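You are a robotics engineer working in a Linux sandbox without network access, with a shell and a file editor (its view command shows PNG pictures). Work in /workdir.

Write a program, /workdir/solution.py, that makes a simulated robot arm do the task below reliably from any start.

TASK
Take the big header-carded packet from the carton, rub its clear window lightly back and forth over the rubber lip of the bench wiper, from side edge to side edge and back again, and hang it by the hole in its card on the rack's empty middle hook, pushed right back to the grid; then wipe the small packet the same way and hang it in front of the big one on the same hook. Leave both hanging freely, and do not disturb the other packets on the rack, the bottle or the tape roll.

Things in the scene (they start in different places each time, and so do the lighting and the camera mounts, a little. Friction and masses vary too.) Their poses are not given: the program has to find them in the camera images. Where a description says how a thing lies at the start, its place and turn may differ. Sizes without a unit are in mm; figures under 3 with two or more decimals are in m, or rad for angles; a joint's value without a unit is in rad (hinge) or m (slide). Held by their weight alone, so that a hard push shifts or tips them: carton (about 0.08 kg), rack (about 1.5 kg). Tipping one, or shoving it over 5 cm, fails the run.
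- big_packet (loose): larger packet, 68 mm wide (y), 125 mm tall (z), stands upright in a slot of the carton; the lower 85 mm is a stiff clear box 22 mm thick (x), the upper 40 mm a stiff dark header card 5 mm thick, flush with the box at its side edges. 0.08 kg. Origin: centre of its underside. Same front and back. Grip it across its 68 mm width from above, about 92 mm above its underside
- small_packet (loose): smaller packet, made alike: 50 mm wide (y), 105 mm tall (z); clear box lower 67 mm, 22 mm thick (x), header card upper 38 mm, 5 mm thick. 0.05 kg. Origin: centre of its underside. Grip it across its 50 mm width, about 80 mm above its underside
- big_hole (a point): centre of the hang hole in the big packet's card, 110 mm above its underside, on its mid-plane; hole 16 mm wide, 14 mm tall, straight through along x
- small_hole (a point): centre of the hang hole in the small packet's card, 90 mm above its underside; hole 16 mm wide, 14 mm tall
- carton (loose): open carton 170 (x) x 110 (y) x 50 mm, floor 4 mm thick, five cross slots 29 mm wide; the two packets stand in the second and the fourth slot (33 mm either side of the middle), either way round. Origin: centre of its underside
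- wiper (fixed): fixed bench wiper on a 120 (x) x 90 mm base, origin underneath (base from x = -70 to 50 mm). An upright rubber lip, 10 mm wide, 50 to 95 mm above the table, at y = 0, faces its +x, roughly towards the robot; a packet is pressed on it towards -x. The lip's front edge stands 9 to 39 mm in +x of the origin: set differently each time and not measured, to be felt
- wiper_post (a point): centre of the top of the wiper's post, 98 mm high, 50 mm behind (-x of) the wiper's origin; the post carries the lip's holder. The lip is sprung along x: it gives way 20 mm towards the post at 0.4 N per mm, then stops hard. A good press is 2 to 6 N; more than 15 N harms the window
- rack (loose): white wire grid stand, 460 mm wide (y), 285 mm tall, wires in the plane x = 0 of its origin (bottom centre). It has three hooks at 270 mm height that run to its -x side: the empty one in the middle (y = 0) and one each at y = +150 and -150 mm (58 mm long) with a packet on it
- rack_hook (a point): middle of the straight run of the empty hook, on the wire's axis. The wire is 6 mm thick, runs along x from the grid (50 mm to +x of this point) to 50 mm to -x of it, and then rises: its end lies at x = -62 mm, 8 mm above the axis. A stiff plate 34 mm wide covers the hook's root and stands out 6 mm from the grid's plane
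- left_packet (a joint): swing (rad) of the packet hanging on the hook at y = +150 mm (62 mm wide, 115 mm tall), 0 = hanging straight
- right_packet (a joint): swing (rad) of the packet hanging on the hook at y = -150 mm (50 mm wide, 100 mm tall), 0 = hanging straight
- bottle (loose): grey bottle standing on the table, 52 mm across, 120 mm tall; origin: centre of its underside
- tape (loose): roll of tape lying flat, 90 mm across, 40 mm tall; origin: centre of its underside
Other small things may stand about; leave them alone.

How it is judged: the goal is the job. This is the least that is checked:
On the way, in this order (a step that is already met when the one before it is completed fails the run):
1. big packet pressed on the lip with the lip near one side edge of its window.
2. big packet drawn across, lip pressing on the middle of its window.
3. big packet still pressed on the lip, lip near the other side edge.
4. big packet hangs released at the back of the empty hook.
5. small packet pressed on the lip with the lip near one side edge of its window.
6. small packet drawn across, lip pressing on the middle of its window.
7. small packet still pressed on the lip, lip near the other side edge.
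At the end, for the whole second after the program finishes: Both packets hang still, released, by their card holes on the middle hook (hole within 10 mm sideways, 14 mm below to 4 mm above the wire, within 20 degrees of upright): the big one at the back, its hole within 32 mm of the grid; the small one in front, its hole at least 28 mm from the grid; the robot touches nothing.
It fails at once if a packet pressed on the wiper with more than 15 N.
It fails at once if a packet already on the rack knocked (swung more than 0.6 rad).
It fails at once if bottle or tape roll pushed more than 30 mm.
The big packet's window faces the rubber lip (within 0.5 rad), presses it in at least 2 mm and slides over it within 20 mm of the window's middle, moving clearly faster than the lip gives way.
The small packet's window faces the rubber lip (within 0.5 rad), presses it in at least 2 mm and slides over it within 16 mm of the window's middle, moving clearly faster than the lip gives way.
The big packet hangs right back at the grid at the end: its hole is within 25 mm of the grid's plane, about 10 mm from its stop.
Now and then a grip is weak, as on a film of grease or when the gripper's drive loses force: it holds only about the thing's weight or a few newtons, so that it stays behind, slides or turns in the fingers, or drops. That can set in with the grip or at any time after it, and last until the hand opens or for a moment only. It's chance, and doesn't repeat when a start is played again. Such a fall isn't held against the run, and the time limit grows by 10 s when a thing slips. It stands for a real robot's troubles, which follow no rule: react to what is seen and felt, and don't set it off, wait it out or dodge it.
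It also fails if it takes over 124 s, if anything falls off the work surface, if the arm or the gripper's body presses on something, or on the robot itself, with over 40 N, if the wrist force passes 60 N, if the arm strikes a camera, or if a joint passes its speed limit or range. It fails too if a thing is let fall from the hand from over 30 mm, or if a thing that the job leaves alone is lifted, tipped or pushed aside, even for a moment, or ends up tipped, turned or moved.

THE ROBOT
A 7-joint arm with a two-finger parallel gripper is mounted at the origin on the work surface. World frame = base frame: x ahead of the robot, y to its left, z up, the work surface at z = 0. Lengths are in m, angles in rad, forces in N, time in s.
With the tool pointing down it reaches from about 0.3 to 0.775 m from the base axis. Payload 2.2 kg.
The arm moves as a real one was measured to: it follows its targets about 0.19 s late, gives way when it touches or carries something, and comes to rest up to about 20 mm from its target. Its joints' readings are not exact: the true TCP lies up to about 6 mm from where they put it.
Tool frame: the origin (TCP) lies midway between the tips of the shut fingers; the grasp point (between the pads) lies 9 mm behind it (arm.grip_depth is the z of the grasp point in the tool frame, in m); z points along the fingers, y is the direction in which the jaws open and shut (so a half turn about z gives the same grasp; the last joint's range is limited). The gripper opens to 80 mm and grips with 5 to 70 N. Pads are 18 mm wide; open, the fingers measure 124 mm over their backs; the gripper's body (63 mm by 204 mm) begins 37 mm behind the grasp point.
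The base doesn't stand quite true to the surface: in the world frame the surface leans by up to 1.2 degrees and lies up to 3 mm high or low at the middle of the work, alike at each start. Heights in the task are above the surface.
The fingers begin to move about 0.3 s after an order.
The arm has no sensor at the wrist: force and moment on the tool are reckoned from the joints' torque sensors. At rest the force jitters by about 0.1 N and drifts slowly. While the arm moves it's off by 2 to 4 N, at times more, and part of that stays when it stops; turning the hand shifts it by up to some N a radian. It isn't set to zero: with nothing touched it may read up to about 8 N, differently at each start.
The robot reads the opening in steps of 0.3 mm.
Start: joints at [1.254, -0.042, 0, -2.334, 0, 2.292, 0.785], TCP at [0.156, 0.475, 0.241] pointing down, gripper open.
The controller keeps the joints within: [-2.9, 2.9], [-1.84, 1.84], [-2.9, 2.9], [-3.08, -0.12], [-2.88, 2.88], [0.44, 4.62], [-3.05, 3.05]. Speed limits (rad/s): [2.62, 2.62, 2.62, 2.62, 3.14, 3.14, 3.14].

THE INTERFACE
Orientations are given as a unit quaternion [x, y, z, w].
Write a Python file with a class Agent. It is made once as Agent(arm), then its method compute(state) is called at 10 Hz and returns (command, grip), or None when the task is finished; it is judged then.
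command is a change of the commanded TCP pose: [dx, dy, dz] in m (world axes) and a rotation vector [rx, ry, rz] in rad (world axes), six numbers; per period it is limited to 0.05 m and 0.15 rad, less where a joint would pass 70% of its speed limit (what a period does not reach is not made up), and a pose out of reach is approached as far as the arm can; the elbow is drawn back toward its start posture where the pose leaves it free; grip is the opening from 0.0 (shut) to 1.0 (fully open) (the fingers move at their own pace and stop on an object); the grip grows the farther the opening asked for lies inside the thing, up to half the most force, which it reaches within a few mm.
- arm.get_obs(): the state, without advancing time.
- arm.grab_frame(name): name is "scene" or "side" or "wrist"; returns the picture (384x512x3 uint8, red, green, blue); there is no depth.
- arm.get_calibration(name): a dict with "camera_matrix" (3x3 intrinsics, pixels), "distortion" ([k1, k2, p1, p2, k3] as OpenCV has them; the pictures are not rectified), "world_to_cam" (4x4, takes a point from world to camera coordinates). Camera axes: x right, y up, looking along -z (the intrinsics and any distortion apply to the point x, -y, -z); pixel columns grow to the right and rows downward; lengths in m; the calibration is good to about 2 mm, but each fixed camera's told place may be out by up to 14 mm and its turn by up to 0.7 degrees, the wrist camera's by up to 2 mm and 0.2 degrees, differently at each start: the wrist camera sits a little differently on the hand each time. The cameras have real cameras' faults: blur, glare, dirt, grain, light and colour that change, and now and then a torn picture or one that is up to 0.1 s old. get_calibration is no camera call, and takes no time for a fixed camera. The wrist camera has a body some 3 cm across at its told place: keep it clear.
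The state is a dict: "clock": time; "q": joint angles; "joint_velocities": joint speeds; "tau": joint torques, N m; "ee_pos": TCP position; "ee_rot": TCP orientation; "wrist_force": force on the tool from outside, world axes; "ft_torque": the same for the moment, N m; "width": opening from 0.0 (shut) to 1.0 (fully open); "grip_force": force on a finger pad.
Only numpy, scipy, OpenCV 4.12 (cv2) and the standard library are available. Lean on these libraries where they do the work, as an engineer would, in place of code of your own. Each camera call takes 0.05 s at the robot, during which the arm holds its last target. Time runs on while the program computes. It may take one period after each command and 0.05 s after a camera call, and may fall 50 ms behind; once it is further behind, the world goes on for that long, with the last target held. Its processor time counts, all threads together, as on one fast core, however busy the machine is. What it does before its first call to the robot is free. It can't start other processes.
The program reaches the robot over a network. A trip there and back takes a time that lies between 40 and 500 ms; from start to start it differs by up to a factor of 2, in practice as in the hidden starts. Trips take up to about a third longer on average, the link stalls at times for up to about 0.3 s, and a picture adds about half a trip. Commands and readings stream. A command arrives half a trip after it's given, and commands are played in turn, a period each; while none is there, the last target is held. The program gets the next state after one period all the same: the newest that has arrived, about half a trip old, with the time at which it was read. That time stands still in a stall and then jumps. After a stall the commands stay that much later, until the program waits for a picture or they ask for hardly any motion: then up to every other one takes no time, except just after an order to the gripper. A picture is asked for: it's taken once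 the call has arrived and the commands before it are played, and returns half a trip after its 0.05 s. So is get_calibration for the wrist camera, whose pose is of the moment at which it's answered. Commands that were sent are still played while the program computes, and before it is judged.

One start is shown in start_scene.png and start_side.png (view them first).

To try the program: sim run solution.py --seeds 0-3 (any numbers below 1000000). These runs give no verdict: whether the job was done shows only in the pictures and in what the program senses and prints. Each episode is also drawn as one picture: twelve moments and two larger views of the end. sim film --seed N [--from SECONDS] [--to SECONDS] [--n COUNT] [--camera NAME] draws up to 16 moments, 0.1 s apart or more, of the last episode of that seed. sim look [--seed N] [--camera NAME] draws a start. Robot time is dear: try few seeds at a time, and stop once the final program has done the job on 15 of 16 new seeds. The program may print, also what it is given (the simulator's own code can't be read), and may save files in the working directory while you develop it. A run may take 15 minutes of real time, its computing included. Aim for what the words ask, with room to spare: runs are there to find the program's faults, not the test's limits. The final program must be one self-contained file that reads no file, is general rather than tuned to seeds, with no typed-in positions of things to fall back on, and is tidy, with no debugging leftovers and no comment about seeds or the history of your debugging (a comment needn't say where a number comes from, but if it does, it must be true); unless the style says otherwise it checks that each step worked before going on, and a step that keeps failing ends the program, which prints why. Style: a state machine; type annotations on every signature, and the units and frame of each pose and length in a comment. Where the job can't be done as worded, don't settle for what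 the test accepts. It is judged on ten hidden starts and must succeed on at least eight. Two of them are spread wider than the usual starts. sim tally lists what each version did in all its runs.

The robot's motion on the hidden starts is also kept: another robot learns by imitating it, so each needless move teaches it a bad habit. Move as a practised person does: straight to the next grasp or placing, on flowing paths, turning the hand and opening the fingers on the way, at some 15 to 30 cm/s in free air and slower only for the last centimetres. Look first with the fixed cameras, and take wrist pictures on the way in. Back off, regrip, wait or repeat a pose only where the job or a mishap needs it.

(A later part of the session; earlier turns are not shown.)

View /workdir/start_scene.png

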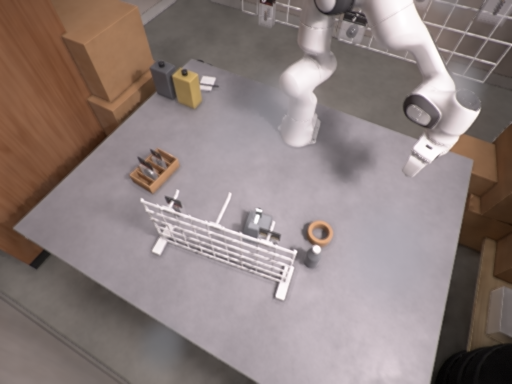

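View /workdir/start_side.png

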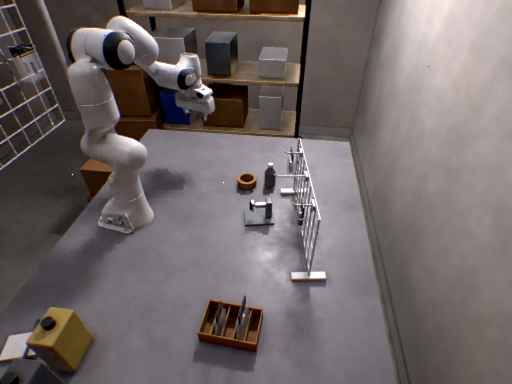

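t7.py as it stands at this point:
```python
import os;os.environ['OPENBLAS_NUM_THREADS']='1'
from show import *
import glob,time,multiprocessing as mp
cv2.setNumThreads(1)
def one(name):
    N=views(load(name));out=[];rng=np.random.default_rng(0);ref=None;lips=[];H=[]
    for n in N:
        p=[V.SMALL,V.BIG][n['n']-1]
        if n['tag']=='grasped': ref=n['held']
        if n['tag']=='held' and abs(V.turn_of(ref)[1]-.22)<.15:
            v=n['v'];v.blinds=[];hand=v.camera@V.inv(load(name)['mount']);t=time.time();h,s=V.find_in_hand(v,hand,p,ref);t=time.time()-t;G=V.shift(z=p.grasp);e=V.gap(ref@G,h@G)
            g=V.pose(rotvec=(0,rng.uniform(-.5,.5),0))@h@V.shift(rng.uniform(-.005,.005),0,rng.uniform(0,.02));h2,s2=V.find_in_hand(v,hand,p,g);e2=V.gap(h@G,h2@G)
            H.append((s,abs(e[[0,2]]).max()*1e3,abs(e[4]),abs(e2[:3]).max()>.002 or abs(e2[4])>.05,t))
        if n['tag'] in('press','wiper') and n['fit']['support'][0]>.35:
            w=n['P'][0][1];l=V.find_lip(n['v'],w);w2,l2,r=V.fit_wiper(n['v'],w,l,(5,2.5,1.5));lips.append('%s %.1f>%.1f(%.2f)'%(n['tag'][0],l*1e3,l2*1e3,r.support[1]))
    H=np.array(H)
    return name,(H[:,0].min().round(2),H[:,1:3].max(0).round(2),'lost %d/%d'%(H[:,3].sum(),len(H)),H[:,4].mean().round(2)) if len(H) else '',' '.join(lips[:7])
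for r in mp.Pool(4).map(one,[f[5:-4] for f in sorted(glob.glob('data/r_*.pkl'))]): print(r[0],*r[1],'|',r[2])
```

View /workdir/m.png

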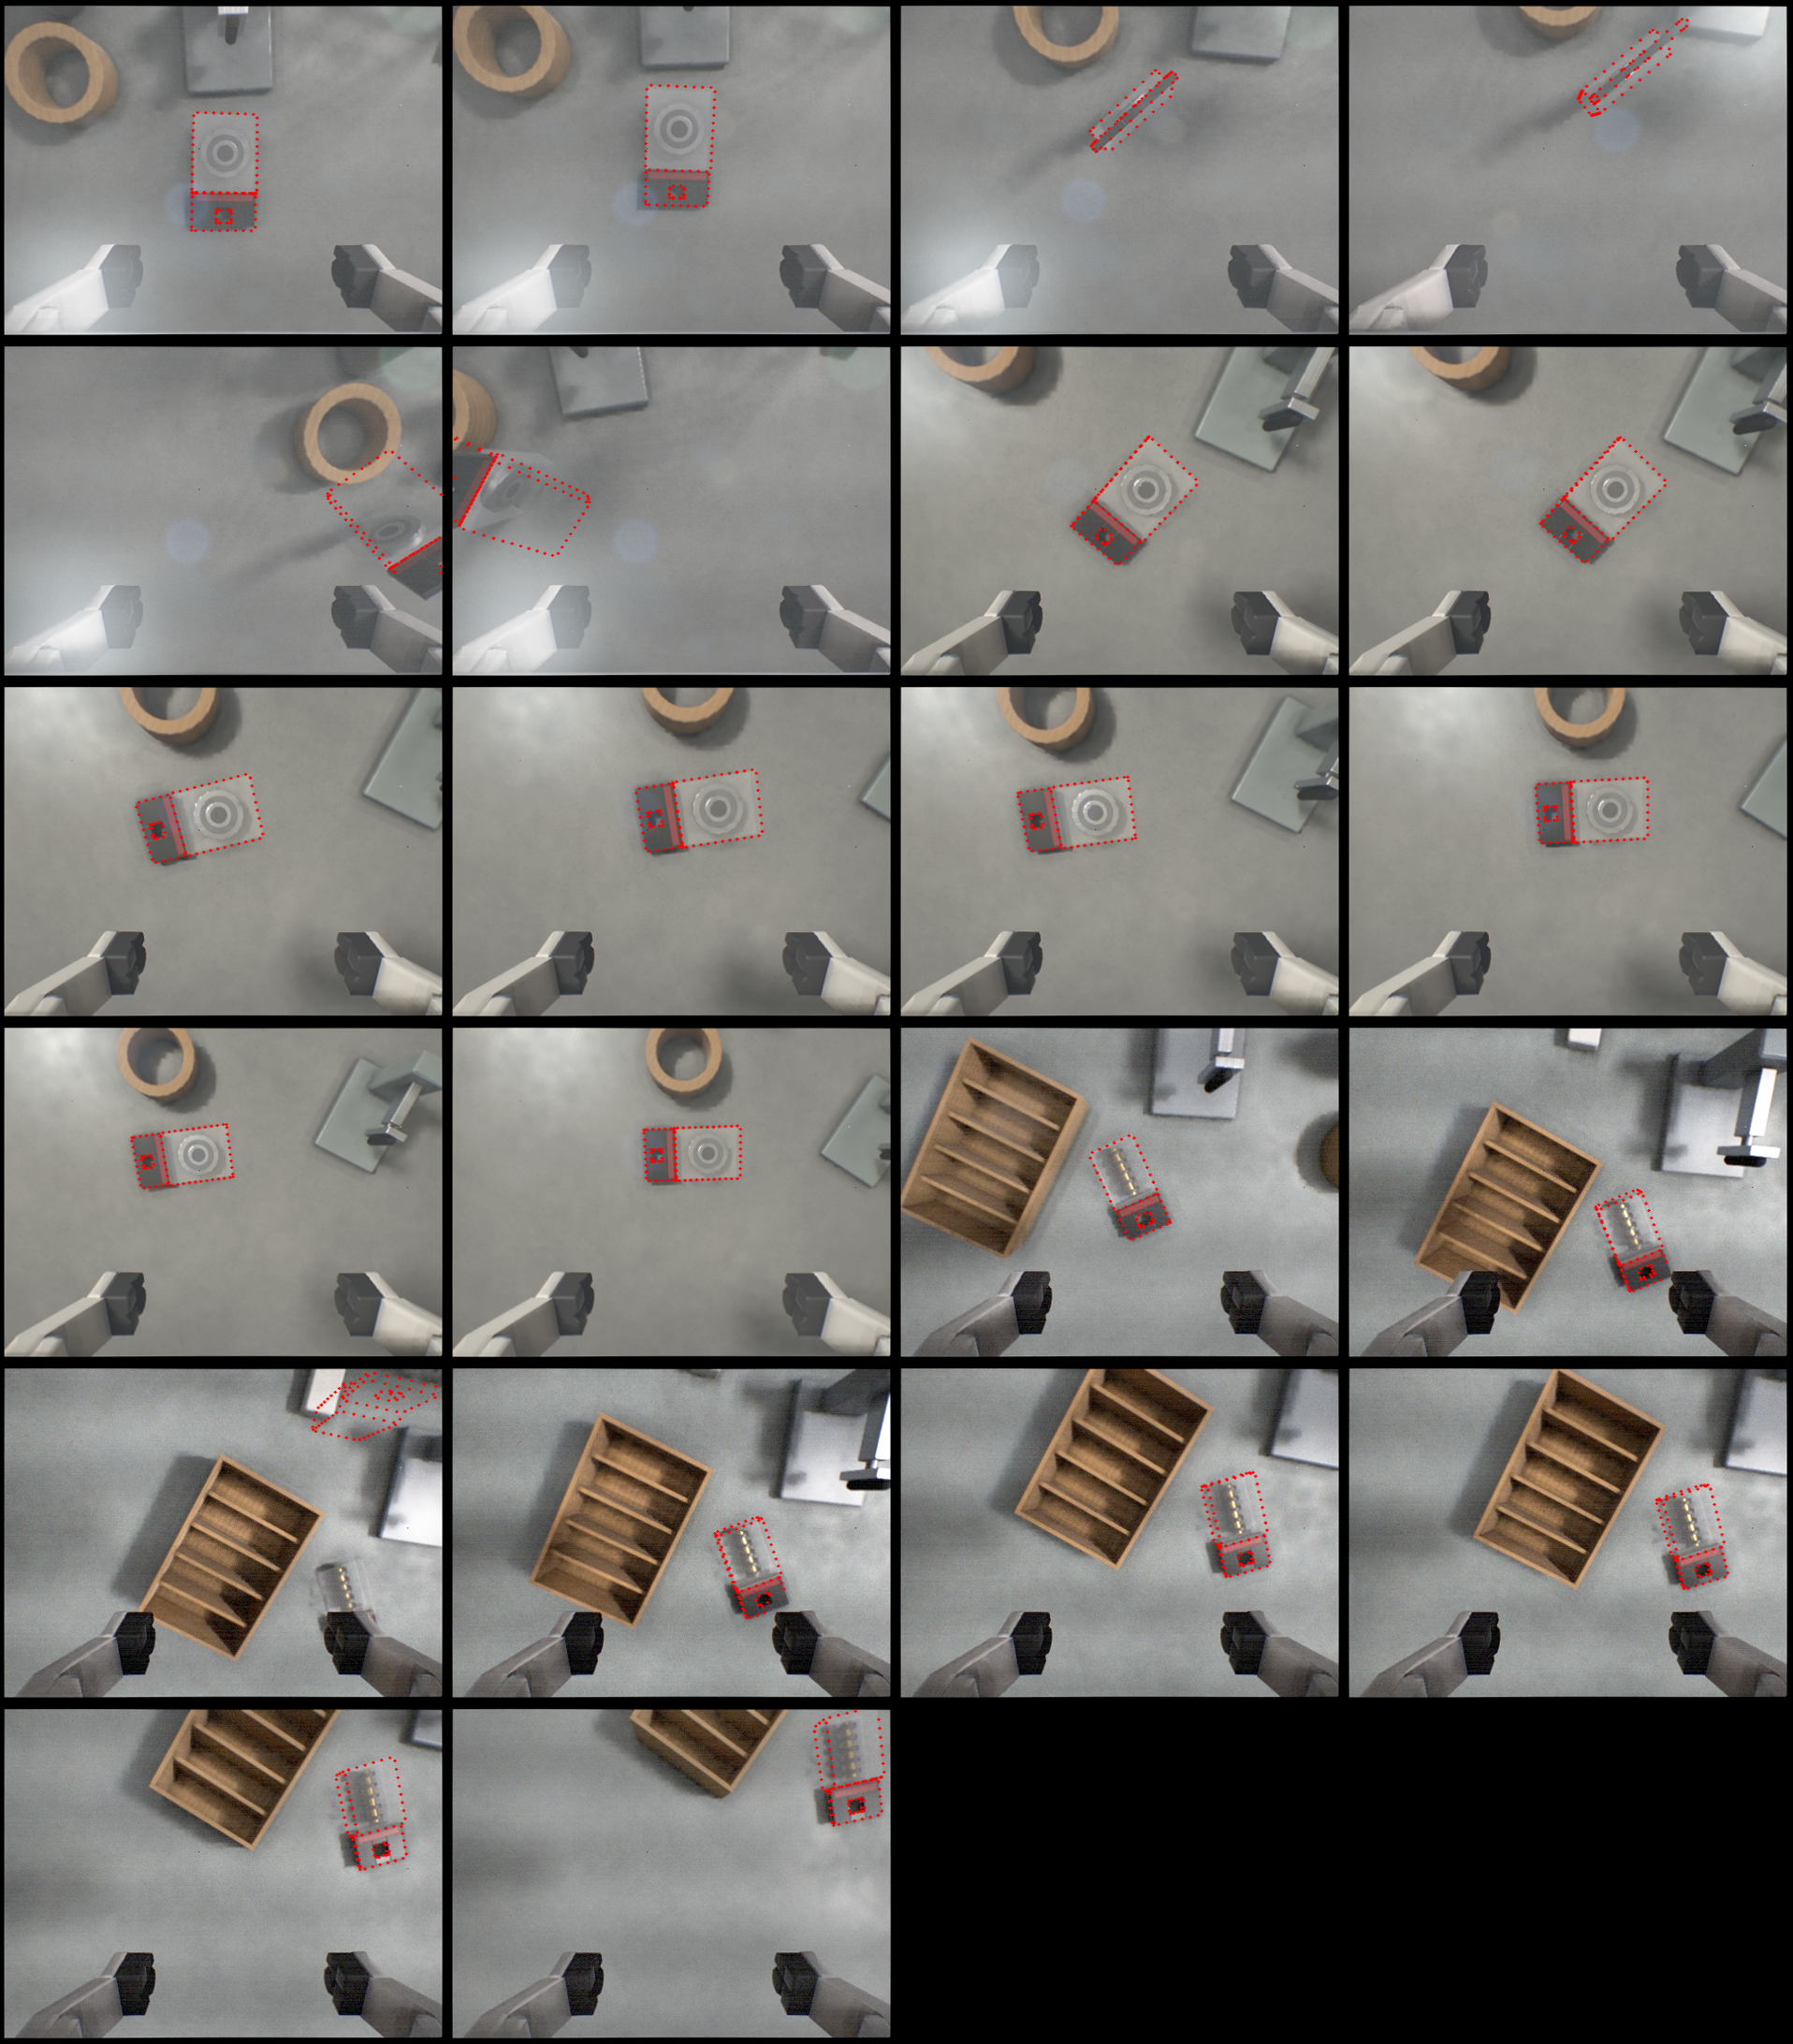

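```bash
cd /workdir; sed -i "s/and n\['fit'\]\['support'\]\[0\]>.35/and n['fit'] and n['fit']['support'][0]>.35/" t7.py; python3 t7.py
```

```text
r_0 0.47 [1.33 0.02] lost 2/14 0.04 | w 15.5>15.7(0.83) w 15.5>15.6(0.84)
r_13 | 
r_14 0.46 [2.75 0.03] lost 0/11 0.1 | w 38.0>37.2(0.75) p 26.5>27.6(0.66) p 26.0>27.5(0.70) w 36.0>36.7(0.74) p 26.0>27.0(0.58) p 26.5>28.0(0.59)
r_2 0.55 [1.02 0.01] lost 0/3 0.05 | 
r_21 0.52 [1.15 0.02] lost 0/11 0.05 | w 28.0>27.6(0.74) p 19.5>18.9(0.64) p 17.5>18.7(0.68) w 28.5>27.6(0.75) p 19.0>18.5(0.74) p 19.5>18.6(0.73)
r_22 0.51 [2.04 0.04] lost 0/11 0.06 | w 25.5>24.7(0.79) p 17.5>17.4(0.54) p 16.0>15.8(0.56) w 25.0>24.5(0.69) p 17.0>16.8(0.47) p 18.0>17.9(0.45)
r_25 0.51 [0.88 0.03] lost 0/14 0.04 | w 12.5>12.1(0.72) p 1.5>1.8(0.57) p 1.0>0.1(0.55) w 12.0>11.4(0.74) p 3.5>3.0(0.58) p 1.0>0.8(0.56) p 0.0>-0.3(0.56)
r_28 0.43 [2.35 0.01] lost 0/3 0.1 | 
r_30 0.34 [2.83 0.01] lost 1/8 0.1 | w 36.0>37.3(0.83) p 28.0>28.5(0.59) p 29.0>29.3(0.55)
r_31 0.55 [2.6  0.04] lost 0/14 0.02 | w 14.5>14.1(0.73) p 5.5>5.4(0.76) p 5.5>5.0(0.61) w -1.5>5.3(0.48) p 5.0>4.6(0.80) p 7.0>6.2(0.77)
r_5 0.6 [1.26 0.02] lost 0/6 0.01 | w 36.0>36.9(0.83) p 25.5>25.8(0.72) p 26.5>27.2(0.70)
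r_6 0.38 [2.75 0.03] lost 3/11 0.1 | w 34.5>35.1(0.74) p 28.0>27.1(0.45) p 27.5>27.3(0.45) w 36.5>37.0(0.79) p 27.0>27.4(0.48) p 29.5>29.0(0.48)
```

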